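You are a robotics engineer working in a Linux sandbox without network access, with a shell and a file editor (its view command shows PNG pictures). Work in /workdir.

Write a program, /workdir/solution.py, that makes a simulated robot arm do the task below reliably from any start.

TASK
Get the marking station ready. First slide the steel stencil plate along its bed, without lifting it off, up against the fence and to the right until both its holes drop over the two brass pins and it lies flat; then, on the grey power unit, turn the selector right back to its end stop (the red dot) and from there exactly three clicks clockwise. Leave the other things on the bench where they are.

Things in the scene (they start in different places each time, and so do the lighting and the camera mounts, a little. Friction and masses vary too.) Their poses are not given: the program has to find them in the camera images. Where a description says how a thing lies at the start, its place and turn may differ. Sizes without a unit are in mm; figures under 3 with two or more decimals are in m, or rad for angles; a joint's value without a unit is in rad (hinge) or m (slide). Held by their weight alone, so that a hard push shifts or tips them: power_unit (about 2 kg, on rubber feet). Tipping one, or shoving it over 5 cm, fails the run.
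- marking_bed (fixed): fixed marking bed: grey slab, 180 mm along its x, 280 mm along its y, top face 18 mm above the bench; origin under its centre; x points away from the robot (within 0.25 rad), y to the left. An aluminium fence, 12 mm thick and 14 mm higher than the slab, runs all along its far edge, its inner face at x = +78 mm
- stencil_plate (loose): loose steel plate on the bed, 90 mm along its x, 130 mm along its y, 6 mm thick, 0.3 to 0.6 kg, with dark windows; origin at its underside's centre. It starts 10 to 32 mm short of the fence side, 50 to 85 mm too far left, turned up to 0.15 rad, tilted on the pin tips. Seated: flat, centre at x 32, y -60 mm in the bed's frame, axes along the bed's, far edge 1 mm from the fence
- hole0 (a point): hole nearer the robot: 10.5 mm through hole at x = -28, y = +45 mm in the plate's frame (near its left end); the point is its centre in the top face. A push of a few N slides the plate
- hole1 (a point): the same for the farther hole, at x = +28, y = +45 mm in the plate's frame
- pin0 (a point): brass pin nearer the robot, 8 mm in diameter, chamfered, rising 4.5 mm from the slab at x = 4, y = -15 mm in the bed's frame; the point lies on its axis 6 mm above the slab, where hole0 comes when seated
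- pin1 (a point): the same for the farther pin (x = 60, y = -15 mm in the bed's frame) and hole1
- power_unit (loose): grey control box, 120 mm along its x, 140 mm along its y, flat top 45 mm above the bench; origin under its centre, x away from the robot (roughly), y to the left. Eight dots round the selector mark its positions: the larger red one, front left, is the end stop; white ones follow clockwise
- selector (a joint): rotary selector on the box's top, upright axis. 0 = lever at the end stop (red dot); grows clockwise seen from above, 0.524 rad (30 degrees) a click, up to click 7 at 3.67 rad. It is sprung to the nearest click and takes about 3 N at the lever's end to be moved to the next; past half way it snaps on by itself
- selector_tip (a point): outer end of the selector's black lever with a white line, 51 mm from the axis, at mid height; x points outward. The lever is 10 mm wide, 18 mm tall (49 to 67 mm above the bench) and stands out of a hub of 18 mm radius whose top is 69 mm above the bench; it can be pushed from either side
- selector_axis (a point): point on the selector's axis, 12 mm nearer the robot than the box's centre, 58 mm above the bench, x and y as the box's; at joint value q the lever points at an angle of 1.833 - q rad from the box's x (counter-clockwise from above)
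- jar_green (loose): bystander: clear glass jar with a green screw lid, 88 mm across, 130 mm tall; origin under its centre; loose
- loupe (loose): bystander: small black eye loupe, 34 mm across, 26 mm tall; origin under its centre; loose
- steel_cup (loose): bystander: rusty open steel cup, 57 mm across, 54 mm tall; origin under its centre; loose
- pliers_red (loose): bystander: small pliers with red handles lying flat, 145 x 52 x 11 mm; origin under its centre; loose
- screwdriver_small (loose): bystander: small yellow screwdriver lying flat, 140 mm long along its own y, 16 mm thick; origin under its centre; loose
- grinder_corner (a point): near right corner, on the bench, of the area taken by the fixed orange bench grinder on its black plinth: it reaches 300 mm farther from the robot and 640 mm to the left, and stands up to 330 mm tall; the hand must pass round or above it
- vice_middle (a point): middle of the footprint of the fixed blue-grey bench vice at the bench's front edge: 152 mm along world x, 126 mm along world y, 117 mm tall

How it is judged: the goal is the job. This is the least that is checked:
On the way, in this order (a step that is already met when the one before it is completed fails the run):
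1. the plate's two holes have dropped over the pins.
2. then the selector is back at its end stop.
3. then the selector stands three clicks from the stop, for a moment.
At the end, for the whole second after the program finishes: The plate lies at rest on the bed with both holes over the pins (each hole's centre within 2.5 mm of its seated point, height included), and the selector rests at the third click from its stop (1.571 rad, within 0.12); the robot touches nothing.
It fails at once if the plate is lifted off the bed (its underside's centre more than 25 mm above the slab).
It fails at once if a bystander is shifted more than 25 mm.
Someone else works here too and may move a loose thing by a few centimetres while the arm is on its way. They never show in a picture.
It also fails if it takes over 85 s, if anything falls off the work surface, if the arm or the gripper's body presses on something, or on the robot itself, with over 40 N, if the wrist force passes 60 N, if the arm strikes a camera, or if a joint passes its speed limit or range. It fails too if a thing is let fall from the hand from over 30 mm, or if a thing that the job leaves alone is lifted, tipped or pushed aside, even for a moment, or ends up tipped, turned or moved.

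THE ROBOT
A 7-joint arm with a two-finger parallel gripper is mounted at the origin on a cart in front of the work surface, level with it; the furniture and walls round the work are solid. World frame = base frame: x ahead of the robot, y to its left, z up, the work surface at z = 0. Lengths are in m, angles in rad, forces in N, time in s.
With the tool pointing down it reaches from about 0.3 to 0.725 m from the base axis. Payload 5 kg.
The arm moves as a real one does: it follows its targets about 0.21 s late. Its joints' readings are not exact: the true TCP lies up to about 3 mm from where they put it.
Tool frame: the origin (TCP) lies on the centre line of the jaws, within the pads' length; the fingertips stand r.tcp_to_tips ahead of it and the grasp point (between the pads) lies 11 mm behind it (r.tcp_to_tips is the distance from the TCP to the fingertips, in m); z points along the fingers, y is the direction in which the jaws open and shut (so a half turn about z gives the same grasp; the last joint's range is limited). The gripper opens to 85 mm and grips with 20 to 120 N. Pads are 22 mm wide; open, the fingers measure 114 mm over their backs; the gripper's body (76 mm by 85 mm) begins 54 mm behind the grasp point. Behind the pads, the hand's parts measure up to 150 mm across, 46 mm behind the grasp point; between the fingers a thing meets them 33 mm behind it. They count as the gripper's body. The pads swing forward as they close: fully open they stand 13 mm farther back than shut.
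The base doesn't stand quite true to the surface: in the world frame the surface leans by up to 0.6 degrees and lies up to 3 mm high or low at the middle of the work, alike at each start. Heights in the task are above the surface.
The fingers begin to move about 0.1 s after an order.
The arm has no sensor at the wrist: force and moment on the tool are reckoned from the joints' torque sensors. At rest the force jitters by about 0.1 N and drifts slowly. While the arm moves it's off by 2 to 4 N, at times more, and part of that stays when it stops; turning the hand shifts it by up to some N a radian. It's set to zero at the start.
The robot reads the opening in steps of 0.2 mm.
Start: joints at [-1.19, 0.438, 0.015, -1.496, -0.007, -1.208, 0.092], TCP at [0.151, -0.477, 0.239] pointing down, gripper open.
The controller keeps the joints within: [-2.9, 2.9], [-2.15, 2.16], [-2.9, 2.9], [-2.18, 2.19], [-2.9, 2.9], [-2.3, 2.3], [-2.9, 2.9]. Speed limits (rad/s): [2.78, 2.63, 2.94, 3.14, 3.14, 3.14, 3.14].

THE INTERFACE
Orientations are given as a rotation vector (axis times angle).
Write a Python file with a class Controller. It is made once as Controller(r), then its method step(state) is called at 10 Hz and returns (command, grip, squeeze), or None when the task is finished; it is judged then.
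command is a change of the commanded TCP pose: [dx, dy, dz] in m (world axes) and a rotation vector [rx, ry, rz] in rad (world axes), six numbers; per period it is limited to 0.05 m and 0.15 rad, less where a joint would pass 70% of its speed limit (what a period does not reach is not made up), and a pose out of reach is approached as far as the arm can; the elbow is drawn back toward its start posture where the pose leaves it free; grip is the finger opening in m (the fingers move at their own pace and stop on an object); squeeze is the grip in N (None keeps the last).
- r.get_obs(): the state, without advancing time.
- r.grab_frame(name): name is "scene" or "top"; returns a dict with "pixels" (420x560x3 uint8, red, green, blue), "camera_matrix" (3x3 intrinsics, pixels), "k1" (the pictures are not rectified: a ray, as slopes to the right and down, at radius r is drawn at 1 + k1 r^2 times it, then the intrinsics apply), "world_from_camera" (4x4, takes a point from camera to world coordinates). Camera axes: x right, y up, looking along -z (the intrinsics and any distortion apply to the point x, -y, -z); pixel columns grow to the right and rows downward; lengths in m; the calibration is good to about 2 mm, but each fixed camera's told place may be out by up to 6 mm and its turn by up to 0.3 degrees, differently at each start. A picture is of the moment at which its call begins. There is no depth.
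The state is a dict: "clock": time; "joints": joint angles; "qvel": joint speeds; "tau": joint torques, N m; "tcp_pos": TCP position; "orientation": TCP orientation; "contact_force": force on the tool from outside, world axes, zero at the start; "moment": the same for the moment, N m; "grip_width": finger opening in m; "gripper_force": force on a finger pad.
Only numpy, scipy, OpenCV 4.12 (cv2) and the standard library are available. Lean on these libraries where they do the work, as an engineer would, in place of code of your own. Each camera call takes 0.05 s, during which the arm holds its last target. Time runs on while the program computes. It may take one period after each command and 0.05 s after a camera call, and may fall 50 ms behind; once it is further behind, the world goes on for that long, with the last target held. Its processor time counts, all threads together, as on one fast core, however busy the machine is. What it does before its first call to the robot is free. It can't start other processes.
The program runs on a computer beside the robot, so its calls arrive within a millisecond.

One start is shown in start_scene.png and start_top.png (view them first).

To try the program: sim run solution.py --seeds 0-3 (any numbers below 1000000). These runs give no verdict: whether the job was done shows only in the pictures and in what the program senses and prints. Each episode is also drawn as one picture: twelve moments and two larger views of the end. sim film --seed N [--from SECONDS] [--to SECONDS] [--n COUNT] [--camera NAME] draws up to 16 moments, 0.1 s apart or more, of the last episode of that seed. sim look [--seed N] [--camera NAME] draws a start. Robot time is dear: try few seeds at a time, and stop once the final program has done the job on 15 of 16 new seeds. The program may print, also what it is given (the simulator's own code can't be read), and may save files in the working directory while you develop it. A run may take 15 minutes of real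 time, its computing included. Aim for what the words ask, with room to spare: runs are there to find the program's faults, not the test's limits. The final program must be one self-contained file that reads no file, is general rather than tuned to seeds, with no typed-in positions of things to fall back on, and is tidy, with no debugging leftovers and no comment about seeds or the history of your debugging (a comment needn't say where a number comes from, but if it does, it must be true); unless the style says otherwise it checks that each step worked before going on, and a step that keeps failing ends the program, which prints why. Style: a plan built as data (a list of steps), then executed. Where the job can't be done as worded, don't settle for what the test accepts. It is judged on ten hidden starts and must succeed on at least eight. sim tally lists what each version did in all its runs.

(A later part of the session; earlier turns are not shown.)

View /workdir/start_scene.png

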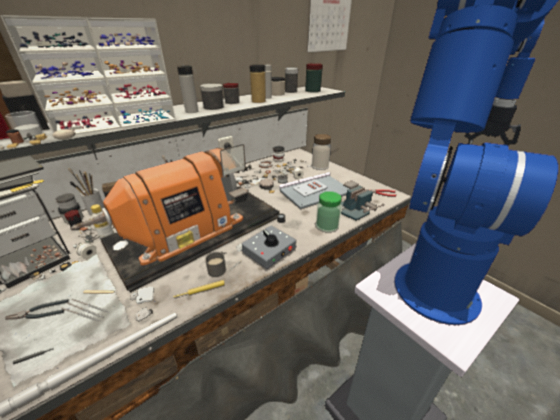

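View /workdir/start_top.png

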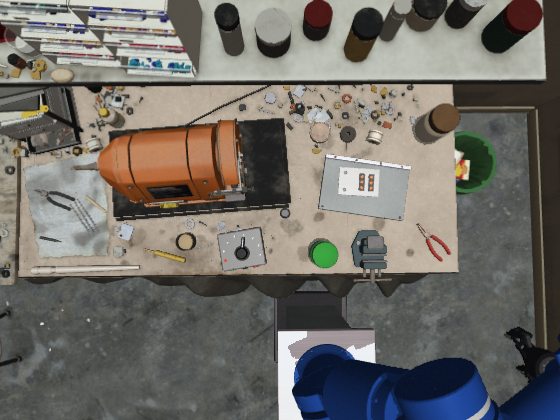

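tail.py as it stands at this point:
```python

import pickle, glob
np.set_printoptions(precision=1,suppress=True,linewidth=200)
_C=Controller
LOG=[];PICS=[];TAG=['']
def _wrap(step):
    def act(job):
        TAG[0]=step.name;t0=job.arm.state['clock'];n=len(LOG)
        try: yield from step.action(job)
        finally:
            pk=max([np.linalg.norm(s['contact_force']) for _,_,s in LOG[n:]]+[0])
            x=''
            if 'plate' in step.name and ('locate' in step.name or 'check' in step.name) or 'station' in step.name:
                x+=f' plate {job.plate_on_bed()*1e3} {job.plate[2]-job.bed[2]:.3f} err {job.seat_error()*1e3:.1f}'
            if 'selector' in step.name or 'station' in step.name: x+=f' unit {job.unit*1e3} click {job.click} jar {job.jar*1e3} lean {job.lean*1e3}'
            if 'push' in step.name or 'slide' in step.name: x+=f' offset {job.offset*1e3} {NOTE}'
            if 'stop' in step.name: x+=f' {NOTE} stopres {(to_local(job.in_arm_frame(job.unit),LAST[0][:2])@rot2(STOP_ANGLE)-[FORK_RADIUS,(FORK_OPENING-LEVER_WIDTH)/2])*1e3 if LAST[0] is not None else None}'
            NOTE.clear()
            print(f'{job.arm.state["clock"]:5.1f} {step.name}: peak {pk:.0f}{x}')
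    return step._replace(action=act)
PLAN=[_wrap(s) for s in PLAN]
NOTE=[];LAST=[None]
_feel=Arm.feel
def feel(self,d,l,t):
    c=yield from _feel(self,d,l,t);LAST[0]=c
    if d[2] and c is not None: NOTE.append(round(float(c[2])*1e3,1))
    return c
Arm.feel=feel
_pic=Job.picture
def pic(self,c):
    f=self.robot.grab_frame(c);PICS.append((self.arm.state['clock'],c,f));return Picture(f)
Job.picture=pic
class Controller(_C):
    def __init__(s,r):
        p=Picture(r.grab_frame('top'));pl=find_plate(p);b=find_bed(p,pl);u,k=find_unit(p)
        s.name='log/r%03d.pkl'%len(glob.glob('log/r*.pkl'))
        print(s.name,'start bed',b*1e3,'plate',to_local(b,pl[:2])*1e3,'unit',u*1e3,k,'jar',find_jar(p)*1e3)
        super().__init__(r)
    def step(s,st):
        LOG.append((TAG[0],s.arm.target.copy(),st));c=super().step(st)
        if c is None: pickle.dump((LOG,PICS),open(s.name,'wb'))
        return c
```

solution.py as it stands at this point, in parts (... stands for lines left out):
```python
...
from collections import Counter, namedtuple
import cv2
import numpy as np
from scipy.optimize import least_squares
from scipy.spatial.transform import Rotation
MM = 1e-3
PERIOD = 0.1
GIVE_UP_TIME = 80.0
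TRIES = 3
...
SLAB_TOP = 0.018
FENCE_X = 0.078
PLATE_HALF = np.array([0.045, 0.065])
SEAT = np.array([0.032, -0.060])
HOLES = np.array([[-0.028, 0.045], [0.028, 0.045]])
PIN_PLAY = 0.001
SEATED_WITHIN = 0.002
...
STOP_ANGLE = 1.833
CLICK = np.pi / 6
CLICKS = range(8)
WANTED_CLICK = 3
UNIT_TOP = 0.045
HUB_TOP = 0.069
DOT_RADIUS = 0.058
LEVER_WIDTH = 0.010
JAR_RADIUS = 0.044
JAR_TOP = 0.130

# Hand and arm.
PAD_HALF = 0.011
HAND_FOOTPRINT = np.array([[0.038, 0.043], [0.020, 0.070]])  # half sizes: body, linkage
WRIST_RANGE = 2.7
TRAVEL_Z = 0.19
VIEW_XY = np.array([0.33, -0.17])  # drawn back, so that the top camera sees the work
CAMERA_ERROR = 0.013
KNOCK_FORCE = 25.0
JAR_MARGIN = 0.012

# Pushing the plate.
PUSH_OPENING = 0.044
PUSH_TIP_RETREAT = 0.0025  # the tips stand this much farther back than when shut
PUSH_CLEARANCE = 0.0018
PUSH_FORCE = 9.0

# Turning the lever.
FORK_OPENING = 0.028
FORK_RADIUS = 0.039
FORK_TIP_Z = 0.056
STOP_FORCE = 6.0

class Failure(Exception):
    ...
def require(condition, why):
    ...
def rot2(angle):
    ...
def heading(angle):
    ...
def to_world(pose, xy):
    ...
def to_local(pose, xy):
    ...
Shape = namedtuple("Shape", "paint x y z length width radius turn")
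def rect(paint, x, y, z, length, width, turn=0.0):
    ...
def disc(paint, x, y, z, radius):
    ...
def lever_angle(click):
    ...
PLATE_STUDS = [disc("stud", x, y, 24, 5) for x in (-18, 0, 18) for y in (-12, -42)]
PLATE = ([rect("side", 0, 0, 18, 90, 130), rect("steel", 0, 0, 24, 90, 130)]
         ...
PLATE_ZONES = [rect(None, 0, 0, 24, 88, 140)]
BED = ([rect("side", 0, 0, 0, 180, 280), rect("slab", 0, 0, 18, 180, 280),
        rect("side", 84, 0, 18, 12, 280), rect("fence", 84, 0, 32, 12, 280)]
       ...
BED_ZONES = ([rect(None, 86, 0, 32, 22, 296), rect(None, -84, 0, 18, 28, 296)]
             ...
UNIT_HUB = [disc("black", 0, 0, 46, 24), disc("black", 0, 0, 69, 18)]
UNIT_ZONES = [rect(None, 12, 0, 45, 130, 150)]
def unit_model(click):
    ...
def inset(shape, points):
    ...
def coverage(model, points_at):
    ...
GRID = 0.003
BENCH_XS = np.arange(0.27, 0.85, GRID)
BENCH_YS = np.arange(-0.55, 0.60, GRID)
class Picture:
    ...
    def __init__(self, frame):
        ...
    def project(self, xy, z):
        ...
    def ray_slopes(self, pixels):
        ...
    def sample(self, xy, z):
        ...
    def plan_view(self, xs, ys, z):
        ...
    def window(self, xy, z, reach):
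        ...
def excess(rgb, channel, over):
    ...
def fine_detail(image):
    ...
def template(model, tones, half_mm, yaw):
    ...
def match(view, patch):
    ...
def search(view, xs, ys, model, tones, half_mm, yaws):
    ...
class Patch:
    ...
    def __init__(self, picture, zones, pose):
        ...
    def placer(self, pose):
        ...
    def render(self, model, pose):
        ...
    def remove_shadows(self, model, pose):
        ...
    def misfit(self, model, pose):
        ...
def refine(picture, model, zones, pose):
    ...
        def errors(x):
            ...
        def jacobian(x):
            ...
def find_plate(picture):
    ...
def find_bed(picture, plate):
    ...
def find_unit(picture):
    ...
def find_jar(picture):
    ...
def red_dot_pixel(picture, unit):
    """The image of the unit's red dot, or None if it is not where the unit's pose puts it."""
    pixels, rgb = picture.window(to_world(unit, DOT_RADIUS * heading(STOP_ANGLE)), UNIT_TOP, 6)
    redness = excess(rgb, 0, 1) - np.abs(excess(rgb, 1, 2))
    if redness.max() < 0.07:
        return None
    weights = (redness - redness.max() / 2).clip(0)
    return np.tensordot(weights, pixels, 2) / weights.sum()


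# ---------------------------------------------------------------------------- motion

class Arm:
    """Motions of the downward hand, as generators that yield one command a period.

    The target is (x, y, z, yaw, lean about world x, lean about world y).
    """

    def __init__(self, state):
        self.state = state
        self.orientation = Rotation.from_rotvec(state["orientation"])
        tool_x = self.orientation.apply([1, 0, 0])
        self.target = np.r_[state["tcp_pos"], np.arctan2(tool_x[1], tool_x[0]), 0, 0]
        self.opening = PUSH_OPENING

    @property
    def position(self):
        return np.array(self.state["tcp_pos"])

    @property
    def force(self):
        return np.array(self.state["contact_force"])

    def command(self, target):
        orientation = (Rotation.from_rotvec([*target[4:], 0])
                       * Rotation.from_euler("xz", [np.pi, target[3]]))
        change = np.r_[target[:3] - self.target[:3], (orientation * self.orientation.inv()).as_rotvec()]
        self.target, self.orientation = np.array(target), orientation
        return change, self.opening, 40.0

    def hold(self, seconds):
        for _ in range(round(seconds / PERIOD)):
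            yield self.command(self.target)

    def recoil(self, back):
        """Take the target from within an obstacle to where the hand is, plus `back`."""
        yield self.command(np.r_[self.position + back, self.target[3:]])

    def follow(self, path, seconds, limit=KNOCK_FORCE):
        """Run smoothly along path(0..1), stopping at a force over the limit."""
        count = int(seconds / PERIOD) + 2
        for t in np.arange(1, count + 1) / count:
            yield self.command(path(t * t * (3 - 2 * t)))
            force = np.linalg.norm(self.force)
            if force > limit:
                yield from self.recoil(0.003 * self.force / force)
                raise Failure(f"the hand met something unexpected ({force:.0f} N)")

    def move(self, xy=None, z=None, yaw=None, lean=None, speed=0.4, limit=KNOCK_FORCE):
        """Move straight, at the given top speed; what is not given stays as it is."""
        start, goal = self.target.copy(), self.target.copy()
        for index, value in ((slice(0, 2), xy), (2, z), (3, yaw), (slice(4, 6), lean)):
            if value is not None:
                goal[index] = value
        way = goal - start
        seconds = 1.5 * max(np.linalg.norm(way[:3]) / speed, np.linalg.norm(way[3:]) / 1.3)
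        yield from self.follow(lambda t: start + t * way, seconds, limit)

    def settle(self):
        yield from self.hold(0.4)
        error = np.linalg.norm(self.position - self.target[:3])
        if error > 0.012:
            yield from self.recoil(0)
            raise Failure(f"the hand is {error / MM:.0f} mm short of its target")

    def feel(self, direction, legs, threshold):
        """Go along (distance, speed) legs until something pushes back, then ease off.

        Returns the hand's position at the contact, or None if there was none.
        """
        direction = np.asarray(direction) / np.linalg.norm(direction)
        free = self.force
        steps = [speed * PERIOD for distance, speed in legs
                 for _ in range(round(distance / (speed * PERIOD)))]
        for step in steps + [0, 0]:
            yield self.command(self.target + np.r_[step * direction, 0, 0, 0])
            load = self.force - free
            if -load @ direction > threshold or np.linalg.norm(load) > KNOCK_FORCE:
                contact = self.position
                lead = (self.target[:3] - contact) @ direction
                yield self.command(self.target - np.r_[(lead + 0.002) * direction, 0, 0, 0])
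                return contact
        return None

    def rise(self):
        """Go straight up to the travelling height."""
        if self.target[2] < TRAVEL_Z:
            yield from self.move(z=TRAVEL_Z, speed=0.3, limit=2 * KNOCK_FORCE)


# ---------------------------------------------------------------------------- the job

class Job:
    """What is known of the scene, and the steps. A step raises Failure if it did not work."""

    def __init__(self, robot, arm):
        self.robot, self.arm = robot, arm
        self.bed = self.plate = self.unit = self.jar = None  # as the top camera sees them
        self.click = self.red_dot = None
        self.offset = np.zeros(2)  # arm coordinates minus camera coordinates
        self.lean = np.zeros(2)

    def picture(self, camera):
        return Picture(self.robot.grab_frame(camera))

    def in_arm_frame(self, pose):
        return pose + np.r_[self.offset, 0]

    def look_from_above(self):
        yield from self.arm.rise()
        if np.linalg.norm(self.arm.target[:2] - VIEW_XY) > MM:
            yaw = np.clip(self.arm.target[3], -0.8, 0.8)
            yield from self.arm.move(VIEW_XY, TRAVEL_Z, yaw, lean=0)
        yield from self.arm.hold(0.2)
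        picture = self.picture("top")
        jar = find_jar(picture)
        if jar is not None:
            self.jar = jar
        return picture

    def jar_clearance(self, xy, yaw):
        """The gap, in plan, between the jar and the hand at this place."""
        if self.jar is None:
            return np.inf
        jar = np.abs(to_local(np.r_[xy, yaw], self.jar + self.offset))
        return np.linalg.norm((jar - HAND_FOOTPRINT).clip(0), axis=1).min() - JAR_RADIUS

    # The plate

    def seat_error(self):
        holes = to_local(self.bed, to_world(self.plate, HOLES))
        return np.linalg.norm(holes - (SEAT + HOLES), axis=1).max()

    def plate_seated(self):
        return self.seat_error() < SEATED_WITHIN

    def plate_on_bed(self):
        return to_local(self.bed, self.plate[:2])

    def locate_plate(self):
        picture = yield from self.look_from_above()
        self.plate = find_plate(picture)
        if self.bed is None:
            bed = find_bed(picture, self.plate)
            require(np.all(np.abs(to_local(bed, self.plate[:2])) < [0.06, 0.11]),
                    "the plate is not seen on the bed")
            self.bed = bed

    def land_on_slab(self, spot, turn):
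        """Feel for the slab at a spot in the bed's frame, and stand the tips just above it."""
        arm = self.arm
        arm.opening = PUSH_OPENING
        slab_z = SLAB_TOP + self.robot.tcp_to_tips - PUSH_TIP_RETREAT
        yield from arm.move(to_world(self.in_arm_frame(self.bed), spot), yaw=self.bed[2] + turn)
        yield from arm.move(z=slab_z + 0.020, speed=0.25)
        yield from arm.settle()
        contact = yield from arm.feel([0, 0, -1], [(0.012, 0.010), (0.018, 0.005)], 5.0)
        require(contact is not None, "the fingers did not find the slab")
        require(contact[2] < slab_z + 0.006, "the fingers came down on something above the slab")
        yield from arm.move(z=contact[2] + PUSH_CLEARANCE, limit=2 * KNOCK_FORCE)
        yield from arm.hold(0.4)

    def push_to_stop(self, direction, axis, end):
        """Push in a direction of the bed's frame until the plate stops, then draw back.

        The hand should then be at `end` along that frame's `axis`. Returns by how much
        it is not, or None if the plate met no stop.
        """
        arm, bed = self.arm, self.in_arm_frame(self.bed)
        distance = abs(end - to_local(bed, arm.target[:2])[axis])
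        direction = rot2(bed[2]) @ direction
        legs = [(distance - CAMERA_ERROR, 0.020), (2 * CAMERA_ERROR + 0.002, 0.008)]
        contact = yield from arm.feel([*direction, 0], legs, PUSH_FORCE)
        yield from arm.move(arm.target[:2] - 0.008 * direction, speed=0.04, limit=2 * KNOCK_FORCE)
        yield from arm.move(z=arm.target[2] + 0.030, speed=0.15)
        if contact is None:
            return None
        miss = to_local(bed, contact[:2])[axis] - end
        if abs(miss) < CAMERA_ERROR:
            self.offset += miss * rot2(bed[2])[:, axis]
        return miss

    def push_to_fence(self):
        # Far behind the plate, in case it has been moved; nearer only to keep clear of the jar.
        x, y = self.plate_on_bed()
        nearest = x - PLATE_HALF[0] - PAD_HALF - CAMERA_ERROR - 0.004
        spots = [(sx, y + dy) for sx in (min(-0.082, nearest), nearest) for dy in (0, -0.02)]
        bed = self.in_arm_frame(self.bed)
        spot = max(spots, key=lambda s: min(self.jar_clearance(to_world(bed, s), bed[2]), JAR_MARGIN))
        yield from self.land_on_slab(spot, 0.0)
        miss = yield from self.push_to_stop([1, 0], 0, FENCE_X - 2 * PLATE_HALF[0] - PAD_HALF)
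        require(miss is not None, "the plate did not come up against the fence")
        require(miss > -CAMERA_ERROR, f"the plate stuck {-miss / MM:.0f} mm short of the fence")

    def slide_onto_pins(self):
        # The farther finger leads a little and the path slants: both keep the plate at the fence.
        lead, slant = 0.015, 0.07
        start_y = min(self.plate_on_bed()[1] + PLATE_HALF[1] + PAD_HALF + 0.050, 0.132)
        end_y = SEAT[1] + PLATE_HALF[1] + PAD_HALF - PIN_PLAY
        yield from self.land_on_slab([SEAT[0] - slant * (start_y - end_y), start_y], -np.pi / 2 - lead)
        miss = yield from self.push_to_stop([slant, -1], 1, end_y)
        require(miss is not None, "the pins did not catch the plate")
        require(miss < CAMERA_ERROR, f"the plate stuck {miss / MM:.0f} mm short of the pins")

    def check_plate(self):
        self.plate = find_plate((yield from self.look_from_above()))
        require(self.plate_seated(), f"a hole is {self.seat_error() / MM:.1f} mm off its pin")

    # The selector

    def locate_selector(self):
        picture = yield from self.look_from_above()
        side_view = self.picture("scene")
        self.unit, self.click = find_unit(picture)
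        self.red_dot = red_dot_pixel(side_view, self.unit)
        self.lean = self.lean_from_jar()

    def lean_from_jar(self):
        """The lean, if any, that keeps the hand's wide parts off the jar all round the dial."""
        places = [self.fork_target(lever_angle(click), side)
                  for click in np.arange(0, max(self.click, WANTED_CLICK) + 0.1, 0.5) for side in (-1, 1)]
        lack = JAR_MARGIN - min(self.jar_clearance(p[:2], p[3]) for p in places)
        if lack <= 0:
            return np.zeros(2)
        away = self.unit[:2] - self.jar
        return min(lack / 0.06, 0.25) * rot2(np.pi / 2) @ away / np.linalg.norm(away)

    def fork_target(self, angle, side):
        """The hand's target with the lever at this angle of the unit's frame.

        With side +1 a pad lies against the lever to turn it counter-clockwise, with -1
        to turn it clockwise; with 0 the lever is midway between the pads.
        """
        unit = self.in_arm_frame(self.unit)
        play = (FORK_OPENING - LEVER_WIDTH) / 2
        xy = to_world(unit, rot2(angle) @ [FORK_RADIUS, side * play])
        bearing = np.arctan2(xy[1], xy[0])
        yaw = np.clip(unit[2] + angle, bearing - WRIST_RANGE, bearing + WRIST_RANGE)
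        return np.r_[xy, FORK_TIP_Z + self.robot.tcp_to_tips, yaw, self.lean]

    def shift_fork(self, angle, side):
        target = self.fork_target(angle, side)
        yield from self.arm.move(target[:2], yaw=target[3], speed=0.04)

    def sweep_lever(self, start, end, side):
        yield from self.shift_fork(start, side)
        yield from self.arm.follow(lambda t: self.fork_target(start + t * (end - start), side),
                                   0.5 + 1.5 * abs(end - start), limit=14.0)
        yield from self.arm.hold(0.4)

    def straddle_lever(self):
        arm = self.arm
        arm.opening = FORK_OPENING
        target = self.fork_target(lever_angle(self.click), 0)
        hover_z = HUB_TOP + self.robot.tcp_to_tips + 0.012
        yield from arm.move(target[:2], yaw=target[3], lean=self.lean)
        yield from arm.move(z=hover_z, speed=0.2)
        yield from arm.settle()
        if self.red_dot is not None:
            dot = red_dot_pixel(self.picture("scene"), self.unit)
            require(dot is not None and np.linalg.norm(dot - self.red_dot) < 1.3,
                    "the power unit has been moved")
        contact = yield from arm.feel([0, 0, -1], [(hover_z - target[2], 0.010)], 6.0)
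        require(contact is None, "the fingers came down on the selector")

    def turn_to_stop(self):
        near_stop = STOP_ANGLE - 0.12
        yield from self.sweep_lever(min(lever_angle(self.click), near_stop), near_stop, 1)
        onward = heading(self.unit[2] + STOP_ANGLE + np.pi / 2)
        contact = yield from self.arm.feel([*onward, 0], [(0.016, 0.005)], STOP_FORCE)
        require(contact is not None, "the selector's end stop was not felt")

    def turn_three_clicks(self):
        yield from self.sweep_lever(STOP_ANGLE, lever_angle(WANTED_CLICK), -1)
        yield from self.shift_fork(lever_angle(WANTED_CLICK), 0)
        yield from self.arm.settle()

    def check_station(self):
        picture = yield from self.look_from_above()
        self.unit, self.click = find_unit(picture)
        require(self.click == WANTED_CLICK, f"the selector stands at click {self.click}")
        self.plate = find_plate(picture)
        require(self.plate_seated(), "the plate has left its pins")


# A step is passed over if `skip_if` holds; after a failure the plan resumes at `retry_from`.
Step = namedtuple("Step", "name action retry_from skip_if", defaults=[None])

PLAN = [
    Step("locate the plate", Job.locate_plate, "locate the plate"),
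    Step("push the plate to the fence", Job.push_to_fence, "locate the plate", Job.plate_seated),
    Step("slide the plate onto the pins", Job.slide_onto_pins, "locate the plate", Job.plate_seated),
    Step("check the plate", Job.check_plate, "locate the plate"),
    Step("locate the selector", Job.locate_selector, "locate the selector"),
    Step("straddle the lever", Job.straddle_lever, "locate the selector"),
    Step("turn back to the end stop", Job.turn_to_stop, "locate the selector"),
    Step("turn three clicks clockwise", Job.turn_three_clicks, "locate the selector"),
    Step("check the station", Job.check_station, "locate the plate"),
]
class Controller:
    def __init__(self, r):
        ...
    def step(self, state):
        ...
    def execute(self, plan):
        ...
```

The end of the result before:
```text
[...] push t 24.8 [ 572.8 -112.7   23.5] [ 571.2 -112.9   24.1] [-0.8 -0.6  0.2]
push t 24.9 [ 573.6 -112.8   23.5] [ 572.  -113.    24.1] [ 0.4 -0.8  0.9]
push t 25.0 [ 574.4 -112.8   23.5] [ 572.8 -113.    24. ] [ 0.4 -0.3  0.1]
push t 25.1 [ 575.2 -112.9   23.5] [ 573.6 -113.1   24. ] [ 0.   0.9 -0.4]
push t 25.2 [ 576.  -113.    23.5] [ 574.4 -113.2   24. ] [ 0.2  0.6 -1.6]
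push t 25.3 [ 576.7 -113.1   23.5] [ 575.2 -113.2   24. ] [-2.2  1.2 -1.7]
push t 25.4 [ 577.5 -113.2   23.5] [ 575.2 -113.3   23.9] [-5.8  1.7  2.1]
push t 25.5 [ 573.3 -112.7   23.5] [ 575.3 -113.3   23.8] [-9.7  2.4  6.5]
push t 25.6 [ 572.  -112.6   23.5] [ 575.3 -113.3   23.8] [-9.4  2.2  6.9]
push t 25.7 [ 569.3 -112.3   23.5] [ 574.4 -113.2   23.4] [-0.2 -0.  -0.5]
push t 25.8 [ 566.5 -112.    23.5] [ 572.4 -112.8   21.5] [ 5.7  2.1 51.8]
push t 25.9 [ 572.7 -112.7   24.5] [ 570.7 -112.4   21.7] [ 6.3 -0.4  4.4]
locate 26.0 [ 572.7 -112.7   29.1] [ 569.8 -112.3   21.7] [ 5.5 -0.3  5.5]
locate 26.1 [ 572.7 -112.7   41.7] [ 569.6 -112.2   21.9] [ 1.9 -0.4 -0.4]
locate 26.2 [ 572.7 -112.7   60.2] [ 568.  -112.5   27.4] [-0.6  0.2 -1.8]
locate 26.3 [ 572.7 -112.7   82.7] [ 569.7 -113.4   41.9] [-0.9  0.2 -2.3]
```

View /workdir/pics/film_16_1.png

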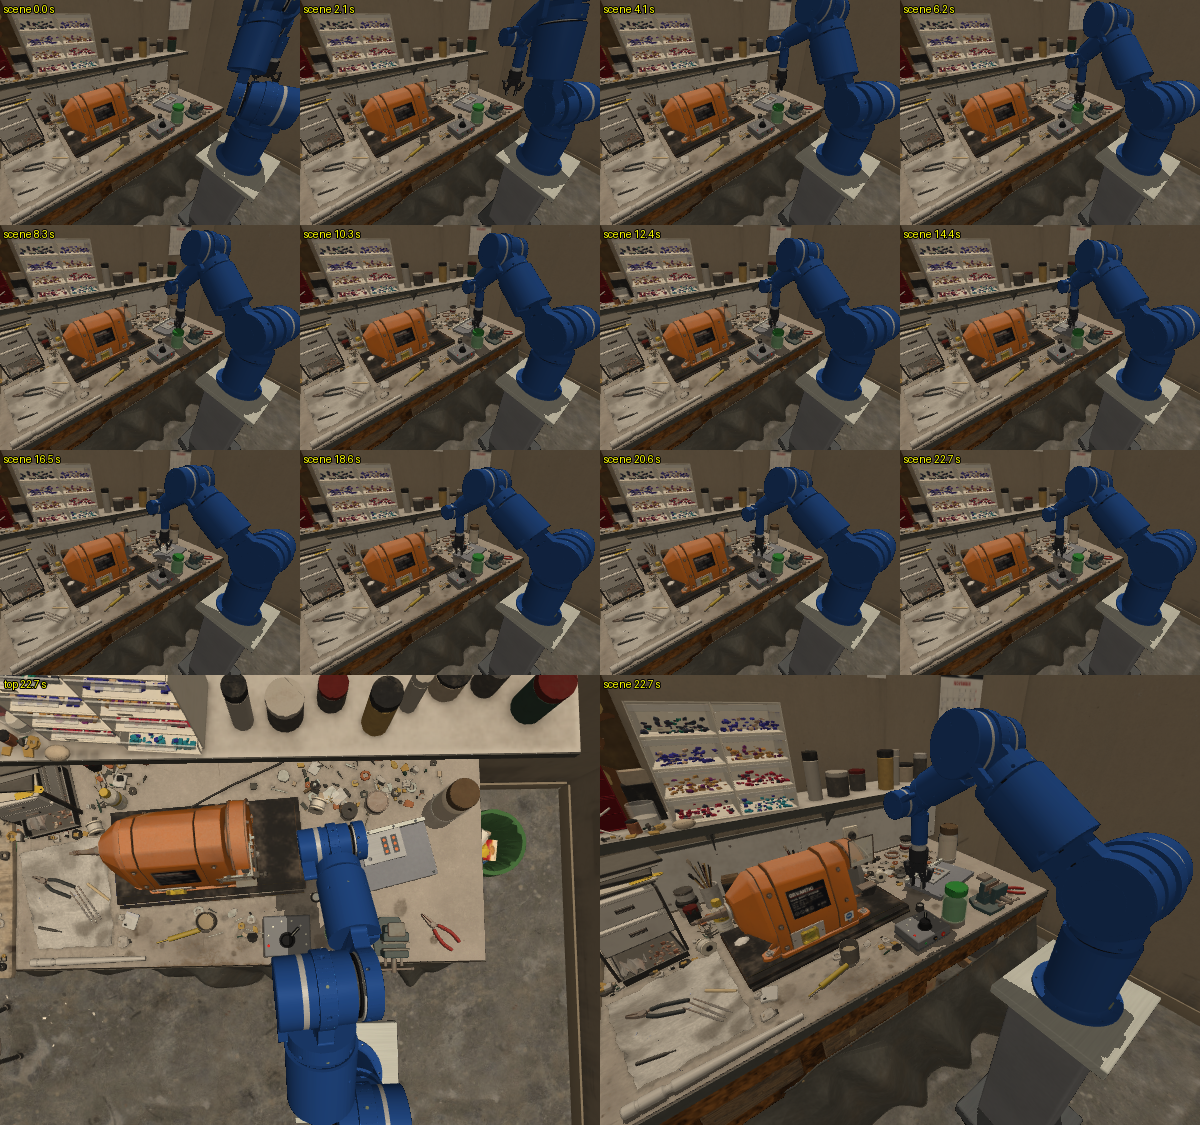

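```bash
cd /workdir; python3 - <<'E'
s=open('solution.py').read()
s=s.replace("""        yield from arm.move(arm.target[:2] - 0.008 * direction, speed=0.04, limit=2 * KNOCK_FORCE)
        yield from arm.move(z=arm.target[2] + 0.030, speed=0.15)
""","""        yield from arm.move(arm.target[:2] - 0.008 * direction, arm.target[2] + 0.008, speed=0.04)
        yield from arm.move(z=arm.target[2] + 0.022, speed=0.15)
""").replace("PUSH_CLEARANCE = 0.0018","PUSH_CLEARANCE = 0.0028").replace("limit=14.0","limit=22.0")
open('solution.py','w').write(s)
t=open('tail.py').read()
t=t.replace("'log/r%03d.pkl'%len(glob.glob('log/r*.pkl'))","'log/b%d_%d.pkl'%(round(b[0]*1e3),round(-b[1]*1e3));s.f=open(s.name,'wb')")
t=t.replace("c=super().step(st)","pickle.dump(LOG[-1],s.f);s.f.flush();c=super().step(st)").replace("pickle.dump((LOG,PICS),open(s.name,'wb'))","pickle.dump(PICS,open(s.name+'.pics','wb'))")
open('tail.py','w').write(t)
E
cat > pl.py <<'E'
import pickle,numpy as np,sys,cv2
def load(n):
    f=open(n,'rb');L=[]
    while True:
        try:L.append(pickle.load(f))
        except EOFError:return L
if __name__=='__main__':
  np.set_printoptions(precision=1,suppress=True,linewidth=200)
  L=load(sys.argv[1]);q0=None
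  for t,c,s in L:
    if float(sys.argv[2])<=s['clock']<=float(sys.argv[3]):
      if q0 is None:q0=s['joints']
      print(t[:6],round(s['clock'],1),c[:3]*1e3,round(c[3],2),s['tcp_pos']*1e3,s['contact_force'],((s['joints']-q0)*1e3).round().astype(int))
E
cat solution.py tail.py > dev.py; time sim run dev.py --seeds 1-1; python3 pl.py log/b655_129.pkl 20 30
```

```text
seed 1: ran (71.31 s, 0.41 s of it while the program computed)
  peaks (forces smoothed over 0.04 s; joint_speed as a share of its limit): {'wrist_N': 50.19, 'joint_speed': 0.39}
  printed:
    log/b655_129.pkl start bed [ 654.6 -129.   237.2] plate [15.5  4.3] unit [407.9 180.6  23. ] 5 jar [429.  29.]
      2.0 locate the plate: peak 4 plate [15.5  4.4] -0.091 err 67.8
     15.0 push the plate to the fence: peak 20 offset [3.7 0.9] [21.9]
     22.9 slide the plate onto the pins: peak 52 offset [3.7 0.9] [21.0]
    Could not slide the plate onto the pins: the hand met something unexpected (28 N).
     25.6 locate the plate: peak 16 plate [33.7  8.7] 0.002 err 68.7
     38.1 push the plate to the fence: peak 19 offset [3.7 0.9] [21.8]
     46.0 slide the plate onto the pins: peak 49 offset [3.7 0.9] [21.0]
    Could not slide the plate onto the pins: the hand met something unexpected (26 N).
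     48.7 locate the plate: peak 12 plate [33.7  8.7] 0.002 err 68.7
     61.1 push the plate to the fence: peak 18 offset [3.7 0.9] [21.8]
     69.0 slide the plate onto the pins: peak 50 offset [3.7 0.9] [21.0]
    Could not slide the plate onto the pins: the hand met something unexpected (28 N).
    Giving up: it failed 3 times.
seed 1 drawn, picture: /workdir/pics/film_17_1.png
1 run
slide  20.0 [650.9   4.2  25.5] -1.35 [650.7   3.8  26.6] [ 0.2 -0.3 -0.5] [0 0 0 0 0 0 0]
slide  20.1 [650.9   4.2  25. ] -1.35 [651.    3.9  26.5] [-0.  -0.1 -0.8] [-1 -1  3 -1 -3  1  2]
slide  20.2 [650.9   4.2  24.5] -1.35 [651.2   3.9  26.5] [-0.3  0.  -0.1] [-3 -2  6 -3 -6  2  3]
slide  20.3 [650.9   4.2  24. ] -1.35 [651.2   3.9  26. ] [ 0.1  0.3 -1.3] [-4 -2  8 -4 -8  3  5]
slide  20.4 [650.9   4.2  23.5] -1.35 [651.2   3.9  25.5] [ 0.2  0.9 -1. ] [ -5  -2  11  -5 -11   4   7]
slide  20.5 [650.9   4.2  23. ] -1.35 [651.2   3.9  25.1] [ 0.5  0.1 -0.8] [ -7  -2  14  -7 -14   6   8]
slide  20.6 [650.9   4.2  22.5] -1.35 [651.2   3.9  24.6] [ 0.9 -0.6  0. ] [ -8  -2  16  -8 -16   7  10]
slide  20.7 [650.9   4.2  22. ] -1.35 [651.2   3.8  24.2] [ 0.1 -1.   1.4] [ -9  -2  18  -9 -18   8  11]
slide  20.8 [650.9   4.2  21.5] -1.35 [651.3   3.9  23.7] [ 0.2 -1.4  1.2] [-10  -2  20 -10 -21   9  12]
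slide  20.9 [650.9   4.2  21. ] -1.35 [651.3   3.9  23.3] [-0.2 -0.7 -0. ] [-11  -2  23 -11 -23  10  14]
slide  21.0 [650.9   4.2  20.5] -1.35 [651.4   3.9  22.9] [ 0.6 -0.2  0.4] [-12  -2  25 -12 -25  11  15]
slide  21.1 [650.9   4.2  20. ] -1.35 [651.4   3.9  22.6] [ 0.4 -1.   0.3] [-13  -2  26 -13 -27  12  16]
slide  21.2 [650.9   4.2  19.5] -1.35 [651.5   3.9  22.2] [ 1.5 -1.1 -0.4] [-14  -2  28 -14 -29  13  17]
slide  21.3 [650.9   4.2  19. ] -1.35 [651.6   3.9  21.9] [1.  0.2 0.1] [-15  -2  30 -15 -31  14  18]
slide  21.4 [650.9   4.2  18.5] -1.35 [651.7   3.9  21.5] [0.7 0.  0.5] [-16  -2  32 -16 -32  15  19]
slide  21.5 [650.9   4.2  18. ] -1.35 [651.8   3.9  21.2] [0.1 0.6 0.6] [-17  -2  34 -17 -34  16  20]
slide  21.6 [650.9   4.2  17.5] -1.35 [651.8   3.9  21. ] [-0.1  1.5  8.9] [-18  -2  35 -18 -36  16  22]
slide  21.7 [650.9   4.2  23. ] -1.35 [651.8   3.9  20.9] [-4.2  2.3 17.4] [-18  -2  37 -18 -37  16  23]
slide  21.8 [650.9   4.2  23.4] -1.35 [651.9   3.9  20.9] [-9.5  2.7 26.7] [-19  -2  38 -18 -38  16  23]
slide  21.9 [650.9   4.2  23.8] -1.35 [652.    3.9  20.8] [-15.3   3.6  37.1] [-20  -2  39 -18 -40  16  24]
slide  22.0 [650.9   4.2  23.8] -1.35 [651.9   3.9  20.8] [-12.    3.6  39.2] [-20  -2  41 -18 -41  15  25]
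slide  22.1 [650.9   4.2  23.8] -1.35 [651.9   3.9  20.9] [-10.6   1.3  23.3] [-21  -2  42 -18 -42  15  26]
slide  22.2 [650.9   4.2  23.8] -1.35 [651.9   3.9  20.9] [-7.8  1.8 24.4] [-22  -3  43 -19 -43  15  26]
slide  22.3 [650.9   4.2  23.8] -1.35 [651.9   3.9  20.9] [-7.1  1.8 24.4] [-23  -3  45 -19 -45  15  27]
slide  22.4 [651.5   2.3  23.8] -1.35 [651.9   3.9  20.9] [-7.7  2.4 24.3] [-23  -3  46 -20 -46  15  28]
slide  22.5 [652.1   0.4  23.8] -1.35 [651.9   3.8  20.9] [-9.3  6.9 32.1] [-25  -3  48 -20 -46  14  28]
slide  22.6 [652.7  -1.5  23.8] -1.35 [651.9   3.8  20.8] [-10.5  13.6  42.4] [-27  -3  50 -20 -47  14  28]
slide  22.7 [650.5   5.4  23.8] -1.35 [651.9   3.7  20.8] [-10.7  17.1  47.7] [-29  -4  53 -20 -47  13  27]
slide  22.8 [650.3   6.   24.4] -1.35 [652.    3.7  20.9] [-10.5  11.4  23.6] [-29  -4  54 -20 -48  13  28]
slide  22.9 [650.9   5.   23.4] -1.35 [651.7   3.6  21. ] [ 4.7 12.1 13.4] [-29  -5  54 -21 -49  13  31]
locate 23.0 [650.9   5.   28.1] -1.35 [651.5   3.3  21. ] [ 5.  10.8 11.3] [-29  -5  54 -22 -50  13  32]
locate 23.1 [650.9   5.   40.7] -1.35 [651.4   2.5  21.5] [-0.1  1.5  0.8] [-29  -6  53 -23 -52  13  32]
locate 23.2 [650.9   5.   59.4] -1.35 [649.    2.6  26.9] [ 1.5  0.2 -1.2] [-29 -15  55 -23 -52  -1  32]
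locate 23.3 [650.9   5.   82.1] -1.35 [646.6   3.4  39.7] [ 0.4 -0.1 -1.7] [-30 -34  58 -22 -52 -27  32]
locate 23.4 [650.9   5.  106.7] -1.35 [648.1   4.1  60. ] [ 1.9  1.  -0.5] [-29 -61  62 -11 -52 -61  32]
locate 23.5 [650.9   5.  131.4] -1.35 [649.6   5.1  83. ] [ 0.8  0.1 -0.7] [ -29  -89   66    6  -52 -102   32]
locate 23.6 [650.9   5.  154. ] -1.35 [649.9   6.1 106.4] [ 0.7  0.9 -0.1] [ -30 -116   73   26  -52 -149   32]
locate 23.7 [650.9   5.  172.7] -1.35 [650.2   6.5 129.9] [0.  1.  0.4] [ -33 -141   80   51  -52 -198   32]
locate 23.8 [650.9   5.  185.3] -1.35 [650.6   7.  151.6] [0.2 0.2 0.7] [ -35 -162   87   77  -52 -244   32]
locate 23.9 [650.9   5.  190. ] -1.35 [651.    7.  169.4] [ 0.4  1.8 -0.3] [ -38 -178   94  101  -55 -283   32]
locate 24.0 [646.8   2.7 190. ] -1.34 [651.1   6.9 181.2] [-0.1  0.9  0.7] [ -40 -188   99  117  -56 -309   32]
locate 24.1 [635.3  -3.5 190. ] -1.32 [650.5   5.6 186.8] [0.4 1.2 0.4] [ -42 -195  101  120  -56 -318   26]
locate 24.2 [617.5 -13.2 190. ] -1.29 [644.1   2.3 189.1] [ 0.8  0.5 -1. ] [ -47 -209  101  100  -56 -317    8]
locate 24.3 [594.6 -25.7 190. ] -1.25 [631.7  -1.1 188.2] [ 0.6  1.5 -0.7] [ -55 -237   96   44  -47 -293  -24]
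locate 24.4 [567.7 -40.4 190. ] -1.21 [614.5 -10.5 188.6] [ 1.1  1.4 -0.4] [ -65 -278   82  -33  -33 -256  -73]
locate 24.5 [537.9 -56.6 190. ] -1.16 [592.7 -23.6 189.7] [ 1.3  1.6 -0.3] [ -79 -328   63 -124  -18 -213 -136]
locate 24.6 [506.4 -73.8 190. ] -1.1 [566.9 -38.4 190.5] [1.  2.4 0.2] [ -98 -383   44 -223   -3 -168 -212]
locate 24.7 [474.4 -91.3 190. ] -1.05 [538.2 -54.6 191.1] [0.6 1.7 1.1] [-120 -440   26 -323   12 -123 -299]
locate 24.8 [ 442.9 -108.4  190. ] -0.99 [507.7 -71.8 191.5] [2.  0.9 0.1] [-145 -497    7 -421   25  -81 -395]
locate 24.9 [ 413.2 -124.6  190. ] -0.94 [476.5 -89.4 191.9] [ 1.4  1.9 -0.7] [-174 -552  -12 -512   37  -44 -497]
locate 25.0 [ 386.3 -139.3  190. ] -0.9 [ 445.7 -106.6  192.2] [ 2.1  1.4 -0.2] [-205 -602  -31 -593   48  -12 -601]
locate 25.1 [ 363.4 -151.8  190. ] -0.86 [ 416.6 -122.8  192.4] [1.2 2.6 0.7] [-238 -647  -51 -663   57   14 -704]
locate 25.2 [ 345.6 -161.5  190. ] -0.83 [ 390.3 -137.3  192.5] [1.6 2.4 0.1] [-270 -685  -70 -721   65   34 -801]
locate 25.3 [ 334.1 -167.8  190. ] -0.81 [ 367.9 -149.5  192.5] [1.3 2.  0.5] [-298 -715  -88 -765   71   49 -886]
locate 25.4 [ 330. -170.  190.] -0.8 [ 350.5 -158.8  192.5] [0.9 0.8 0.6] [-321 -737 -103 -797   75   59 -954]
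locate 25.5 [ 330. -170.  190.] -0.8 [ 339.3 -164.8  192.5] [ 1.3  1.4 -0.4] [-336 -750 -115 -816   78   65 -998]
locate 25.6 [ 330. -170.  190.] -0.8 [ 334.5 -167.5  192.2] [2.  1.5 0.4] [ -341  -756  -123  -825    82    70 -1022]
push t 25.8 [ 334.2 -169.5  190. ] -0.78 [ 331.8 -169.5  191.4] [ 2.6  2.4 -0.1] [ -342  -756  -132  -829    86    75 -1037]
push t 25.9 [ 345.7 -168.   190. ] -0.73 [ 331.4 -170.1  191.5] [ 1.9  3.  -0.3] [ -342  -756  -135  -829    87    75 -1047]
push t 26.0 [ 363.3 -165.8  190. ] -0.66 [ 334.2 -171.1  191.8] [2.3 1.2 0.3] [ -342  -752  -135  -822    87    75 -1066]
push t 26.1 [ 385.7 -163.   190. ] -0.57 [ 348.4 -172.   192.7] [ 1.7  1.2 -0.5] [ -342  -736  -124  -795    87    75 -1098]
push t 26.2 [ 411.4 -159.8  190. ] -0.46 [ 366.4 -168.9  192.4] [-0.3  3.4  0.6] [ -342  -710   -99  -758    82    62 -1144]
push t 26.3 [ 439.1 -156.3  190. ] -0.34 [ 388.3 -165.1  192.2] [0.6 2.8 0.5] [ -342  -679   -68  -711    70    45 -1202]
push t 26.4 [ 467.5 -152.7  190. ] -0.22 [ 413.6 -160.9  192.4] [ 1.1  3.7 -0.3] [ -342  -643   -32  -655    55    24 -1268]
push t 26.5 [ 495.2 -149.2  190. ] -0.11 [ 440.7 -157.   192.5] [1.4 3.3 0.4] [ -347  -604     7  -590    36    -2 -1341]
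push t 26.6 [ 520.9 -146.   190. ] 0.0 [ 468.3 -153.4  192.5] [0.4 5.5 0.2] [ -353  -561    48  -520    13   -32 -1416]
push t 26.7 [ 543.2 -143.2  190. ] 0.1 [ 495.3 -149.6  192.2] [ 2.3  3.9 -0.2] [ -359  -518    89  -448   -12   -65 -1491]
push t 26.8 [ 560.8 -140.9  190. ] 0.17 [ 520.3 -146.1  191.9] [2.4 4.1 0.8] [ -363  -476   127  -377   -37   -98 -1562]
push t 26.9 [ 572.4 -139.5  190. ] 0.22 [ 542.  -142.8  191.4] [2.3 4.7 0.3] [ -366  -438   159  -312   -60  -130 -1624]
push t 27.0 [ 576.5 -139.   190. ] 0.24 [ 559.  -140.1  190.8] [1.2 6.  0.1] [ -368  -407   184  -258   -78  -156 -1674]
push t 27.1 [ 576.5 -139.   185.9] 0.24 [ 569.8 -138.7  190.1] [2.4 4.7 0.3] [ -368  -385   198  -222   -89  -173 -1708]
push t 27.2 [ 576.5 -139.   174.8] 0.24 [ 574.  -140.1  188.4] [1.2 3.7 0.6] [ -368  -373   201  -205   -95  -180 -1726]
push t 27.3 [ 576.5 -139.   158.4] 0.24 [ 573.9 -139.9  183.8] [0.1 4.6 0.4] [ -366  -363   201  -203   -97  -180 -1735]
push t 27.4 [ 576.5 -139.   138.4] 0.24 [ 579.5 -138.2  175.3] [1.1 6.5 0.4] [ -361  -350   198  -206   -98  -155 -1740]
push t 27.5 [ 576.5 -139.   116.7] 0.24 [ 579.5 -138.2  159.2] [ 1.4  4.  -1.1] [ -353  -331   185  -223   -98  -119 -1742]
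push t 27.6 [ 576.5 -139.    95.1] 0.24 [ 578.7 -138.5  139.7] [ 1.2  5.4 -0.4] [ -346  -308   172  -243   -98   -78 -1742]
push t 27.7 [ 576.5 -139.    75.1] 0.24 [ 578.8 -138.3  119. ] [0.9 4.4 0.4] [ -340  -282   160  -261   -98   -33 -1742]
push t 27.8 [ 576.5 -139.    58.7] 0.24 [ 578.7 -138.3   98.3] [2.3 5.4 0.3] [ -333  -254   150  -277  -100    11 -1742]
push t 27.9 [ 576.5 -139.    47.6] 0.24 [ 578.2 -138.2   79.1] [2.3 6.3 0.1] [ -328  -226   139  -289  -101    50 -1742]
push t 28.0 [ 576.5 -139.    43.5] 0.24 [ 577.7 -138.1   63.2] [1.9 5.8 0.9] [ -322  -203   131  -298  -101    81 -1742]
push t 28.1 [ 576.5 -139.    43.5] 0.24 [ 576.9 -138.5   52.3] [ 1.6  4.5 -1. ] [ -318  -186   123  -303  -101   102 -1742]
push t 28.2 [ 576.5 -139.    43.5] 0.24 [ 576.6 -139.4   47.3] [ 1.2  5.5 -0.9] [ -314  -178   116  -305  -101   113 -1742]
push t 28.3 [ 576.5 -139.    43.5] 0.24 [ 577.  -140.5   46.1] [ 2.2  5.1 -0.3] [ -311  -176   111  -305  -101   118 -1743]
push t 28.4 [ 576.5 -139.    43.5] 0.24 [ 576.9 -140.1   45.7] [2.5 4.4 0.4] [ -308  -175   107  -305   -97   120 -1746]
push t 28.5 [ 576.5 -139.    42.5] 0.24 [ 576.2 -139.6   44.9] [1.5 3.9 0.7] [ -306  -173   103  -305   -92   121 -1749]
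push t 28.6 [ 576.5 -139.    41.5] 0.24 [ 575.5 -139.3   43.7] [ 1.   4.8 -0.3] [ -304  -171    99  -305   -89   123 -1751]
push t 28.7 [ 576.5 -139.    40.5] 0.24 [ 574.7 -139.1   42.2] [ 1.4  4.8 -0.9] [ -302  -169    95  -305   -85   124 -1753]
push t 28.8 [ 576.5 -139.    39.5] 0.24 [ 574.2 -138.9   40.9] [ 1.3  5.  -1.2] [ -299  -166    92  -304   -82   126 -1755]
push t 28.9 [ 576.5 -139.    38.5] 0.24 [ 575.3 -139.1   40.3] [ 0.6  6.1 -0.4] [ -297  -164    88  -301   -79   128 -1757]
push t 29.0 [ 576.5 -139.    37.5] 0.24 [ 576.  -139.2   39.7] [ 2.3  5.9 -1.7] [ -295  -162    85  -299   -77   129 -1759]
push t 29.1 [ 576.5 -139.    36.5] 0.24 [ 576.2 -139.3   38.8] [ 2.5  6.3 -0.4] [ -293  -159    82  -298   -74   131 -1761]
push t 29.2 [ 576.5 -139.    35.5] 0.24 [ 576.3 -139.3   37.9] [ 2.5  7.1 -0.7] [ -292  -157    79  -297   -72   133 -1763]
push t 29.3 [ 576.5 -139.    34.5] 0.24 [ 576.4 -139.3   36.9] [ 1.4  6.1 -0.2] [ -290  -155    76  -296   -69   135 -1765]
push t 29.4 [ 576.5 -139.    33.5] 0.24 [ 576.5 -139.3   36. ] [0.7 5.1 0.5] [ -288  -153    73  -295   -67   137 -1766]
push t 29.5 [ 576.5 -139.    32.5] 0.24 [ 576.5 -139.3   35. ] [1.2 5.  0.3] [ -287  -151    71  -295   -65   139 -1768]
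push t 29.6 [ 576.5 -139.    31.5] 0.24 [ 576.6 -139.3   34. ] [2.1 6.  1.3] [ -285  -149    68  -294   -63   140 -1769]
push t 29.7 [ 576.5 -139.    31. ] 0.24 [ 576.5 -139.3   33. ] [1.9 5.  0.6] [ -284  -146    66  -294   -61   142 -1771]
push t 29.8 [ 576.5 -139.    30.5] 0.24 [ 576.5 -139.3   32.1] [ 0.8  4.5 -0.1] [ -282  -145    63  -293   -59   143 -1772]
push t 29.9 [ 576.5 -139.    30. ] 0.24 [ 576.5 -139.3   31.5] [ 1.4  4.4 -0.1] [ -281  -143    61  -292   -57   145 -1773]
push t 30.0 [ 576.5 -139.    29.5] 0.24 [ 576.6 -139.3   31.1] [ 1.4  5.1 -0.3] [ -279  -142    59  -292   -55   146 -1775]

real	2m50.425s
user	0m0.041s
sys	0m0.017s
```

```bash
cd /workdir; python3 - <<'E'
s=open('solution.py').read()
def rep(a,b):
    global s
    assert s.count(a)==1,a
    s=s.replace(a,b)
def between(a,b,new):
    global s
    i=s.index(a);j=s.index(b,i);s=s[:i]+new+s[j:]
between("    def feel(self","    def rise(",'''    def feel(self, direction, legs, threshold, height=None):
        """Go along (distance, speed) legs until something pushes back, then ease off.

        If a height is given, the hand is kept at it. Returns the hand's position at the
        contact, or None if there was none.
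        """
        direction = np.asarray(direction) / np.linalg.norm(direction)
        free = self.force
        steps = [speed * PERIOD for distance, speed in legs
                 for _ in range(round(distance / (speed * PERIOD)))]
        trim = 0.0
        for step in steps + [0, 0]:
            target = self.target + np.r_[step * direction, 0, 0, 0]
            if height is not None:
                # A joint that reverses sticks for about 3 mm. The trim frees it sooner,
                # and fades with the error so that the hand does not then overshoot.
                error = height - self.position[2]
                trim = np.clip(trim + 0.35 * error, min(error, 0), max(error, 0))
                target[2] = height + trim
            yield self.command(target)
            load = self.force - free
            if -load @ direction > threshold or np.linalg.norm(load) > KNOCK_FORCE:
                contact = self.position
                lead = (self.target[:3] - contact) @ direction
                yield self.command(self.target - np.r_[(lead + 0.002) * direction, 0, 0, 0])
                return contact
        return None

''')
between("    def land_on_slab","    def push_to_stop",'''    def hover_over_bed(self, spot, turn, z):
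        """Bring the fingers to a spot and a turn in the bed's frame."""
        self.arm.opening = PUSH_OPENING
        yield from self.arm.move(to_world(self.in_arm_frame(self.bed), spot), yaw=self.bed[2] + turn)
        yield from self.arm.move(z=z, speed=0.25)
        yield from self.arm.settle()

''')
rep("PUSH_FORCE)\n","PUSH_FORCE, self.push_z)\n")
rep("""        yield from self.land_on_slab(spot, 0.0)
""","""        slab_z = SLAB_TOP + self.robot.tcp_to_tips - PUSH_TIP_RETREAT
        yield from self.hover_over_bed(np.subtract(spot, [0.005, 0]), 0.0, slab_z + 0.018)
        # Slanting outward keeps shoulder and elbow turning one way, so they do not stick and slip.
        contact = yield from self.arm.feel([*0.3 * heading(bed[2]), -1],
                                           [(0.012, 0.010), (0.016, 0.005)], TOUCH_FORCE)
        require(contact is not None, "the fingers did not find the slab")
        require(contact[2] < slab_z + 0.005, "the fingers came down on something above the slab")
        self.push_z = contact[2] + PUSH_CLEARANCE
        yield from self.arm.move(z=self.push_z, limit=2 * KNOCK_FORCE)
        yield from self.arm.hold(0.4)
""")
rep("""        yield from self.land_on_slab([SEAT[0] - slant * (start_y - end_y), start_y], -np.pi / 2 - lead)
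""","""        spot = [SEAT[0] - slant * (start_y - end_y), start_y]
        yield from self.hover_over_bed(spot, -np.pi / 2 - lead, self.push_z + 0.014)
        contact = yield from self.arm.feel([0, 0, -1], [(0.014, 0.010)], TOUCH_FORCE)
        require(contact is None, "the fingers came down on something above the slab")
""")
rep("PUSH_FORCE = 9.0\n","PUSH_FORCE = 9.0\n")
rep("KNOCK_FORCE = 25.0\n","TOUCH_FORCE = 6.0\nKNOCK_FORCE = 25.0\n")
rep("0.010)], 6.0)","0.010)], TOUCH_FORCE)")
rep("        self.lean = np.zeros(2)\n","        self.push_z = None  # height of the TCP with the fingertips just above the slab\n        self.lean = np.zeros(2)\n")
rep("""            yaw = np.clip(self.arm.target[3], -0.8, 0.8)
            yield from self.arm.move(VIEW_XY, TRAVEL_Z, yaw, lean=0)""","""            yield from self.arm.move(VIEW_XY, TRAVEL_Z, VIEW_YAW, lean=0)""")
rep("CAMERA_ERROR =","VIEW_YAW = -0.7\nCAMERA_ERROR =")
rep("""    def plate_on_bed(self):""","""    def plate_at_fence(self):
        \"\"\"Whether an earlier push has left the plate along the fence, or it is seated.\"\"\"
        corners = to_local(self.bed, to_world(self.plate, PLATE_HALF * [[1, 1], [1, -1]]))
        return self.plate_seated() or (self.push_z is not None and corners[:, 0].min() > FENCE_X - 0.002)

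    def plate_on_bed(self):""")
rep('Job.push_to_fence, "locate the plate", Job.plate_seated','Job.push_to_fence, "locate the plate", Job.plate_at_fence')
open('solution.py','w').write(s)
t=open('tail.py').read()
t=t.replace("""def feel(self,d,l,t):
    c=yield from _feel(self,d,l,t);LAST[0]=c""","""def feel(self,d,l,t,h=None):
    n=len(LOG);c=yield from _feel(self,d,l,t,h);LAST[0]=c
    if h:
        z=np.array([s['tcp_pos'][2]-h+PUSH_CLEARANCE for _,_,s in LOG[n+6:]]+[PUSH_CLEARANCE])*1e3;NOTE.append(f'gap {z.min():.1f}..{z.max():.1f}')""")
open('tail.py','w').write(t)
E
cat solution.py tail.py > dev.py; time sim run dev.py --seeds 1-2
```

```text
seed 1: ran (52.94 s, 0.69 s of it while the program computed)
  peaks (forces smoothed over 0.04 s; joint_speed as a share of its limit): {'wrist_N': 18.1, 'joint_speed': 0.39}
  printed:
    log/b655_129.pkl start bed [ 654.6 -129.   237.2] plate [15.5  4.3] unit [407.9 180.6  23. ] 5 jar [429.  29.]
      2.0 locate the plate: peak 4 plate [15.5  4.4] -0.091 err 67.9
     14.6 push the plate to the fence: peak 20 offset [3.7 0.9] [21.9, 'gap 0.2..4.7']
     28.1 slide the plate onto the pins: peak 17 offset [ 5.6 -7.1] ['gap 1.3..5.6']
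     30.6 check the plate: peak 4 plate [ 31.3 -59.3] 0.001 err 1.1
     30.8 locate the selector: peak 4 unit [408.  180.6  23.2] click 5 jar [429.  29.] lean [-25.9  -3.6]
     36.5 straddle the lever: peak 4
     43.7 turn back to the end stop: peak 11 [] stopres [0.6 2.6]
     48.8 turn three clicks clockwise: peak 16
     51.4 check the station: peak 8 plate [ 31.2 -59.3] 0.001 err 1.1 unit [407.8 180.4  20.2] click 3 jar [429.  29.] lean [-25.9  -3.6]
    Done: the plate is seated and the selector stands at click three.
seed 2: stopped at 85.00 s: out of time (85.0 s, 0.97 s of it while the program computed)
  peaks (forces smoothed over 0.04 s; joint_speed as a share of its limit): {'wrist_N': 30.12, 'joint_speed': 0.47}
  printed:
    log/b602_130.pkl start bed [ 601.5 -130.4 -100.3] plate [ 1.4 17.4] unit [418.8 317.3 501.8] 6 jar [420.  56.]
      2.0 locate the plate: peak 3 plate [ 1.4 17.4] 0.048 err 85.3
     13.2 push the plate to the fence: peak 29 offset [-4.7  0.5] [21.8, 'gap 0.6..4.6']
     23.3 slide the plate onto the pins: peak 20 offset [-4.7  0.5] ['gap 2.5..3.2']
    Could not slide the plate onto the pins: the plate stuck 26 mm short of the pins.
     25.6 locate the plate: peak 3 plate [ 33.1 -36.8] -0.008 err 23.4
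     36.4 slide the plate onto the pins: peak 14 offset [-4.8 -0.5] ['gap 2.0..4.2']
     38.7 check the plate: peak 3 plate [ 31.5 -60.1] 0.003 err 0.6
     38.9 locate the selector: peak 1 unit [418.8 317.3 502.3] click 6 jar [420.  56.] lean [0. 0.]
     45.1 straddle the lever: peak 3
     53.0 turn back to the end stop: peak 10 [] stopres [0.6 2.3]
     58.1 turn three clicks clockwise: peak 12
     61.2 check the station: peak 3 plate [ 31.5 -60.1] 0.003 err 0.6 unit [418.  316.8 517.2] click 4 jar [420.  56.] lean [0. 0.]
    Could not check the station: the selector stands at click 4.
     61.6 locate the plate: peak 1 plate [ 31.5 -60.1] 0.002 err 0.6
     61.9 check the plate: peak 1 plate [ 31.5 -60.1] 0.002 err 0.6
     62.1 locate the selector: peak 1 unit [418.  316.8 517. ] click 4 jar [420.  56.] lean [0. 0.]
     68.0 straddle the lever: peak 18
    Could not straddle the lever: the fingers came down on the selector.
     71.0 locate the selector: peak 17 unit [417.9 316.8 517.5] click 4 jar [420.  56.] lean [0. 0.]
     77.0 straddle the lever: peak 23
    Could not straddle the lever: the fingers came down on the selector.
     80.0 locate the selector: peak 19 unit [418.  316.8 516.9] click 4 jar [420.  56.] lean [0. 0.]
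     84.9 straddle the lever: peak 3
seed 1 drawn, picture: /workdir/pics/film_19_1.png
seed 2 drawn, picture: /workdir/pics/film_19_2.png
2 run

real	4m6.416s
user	0m0.043s
sys	0m0.019s
```

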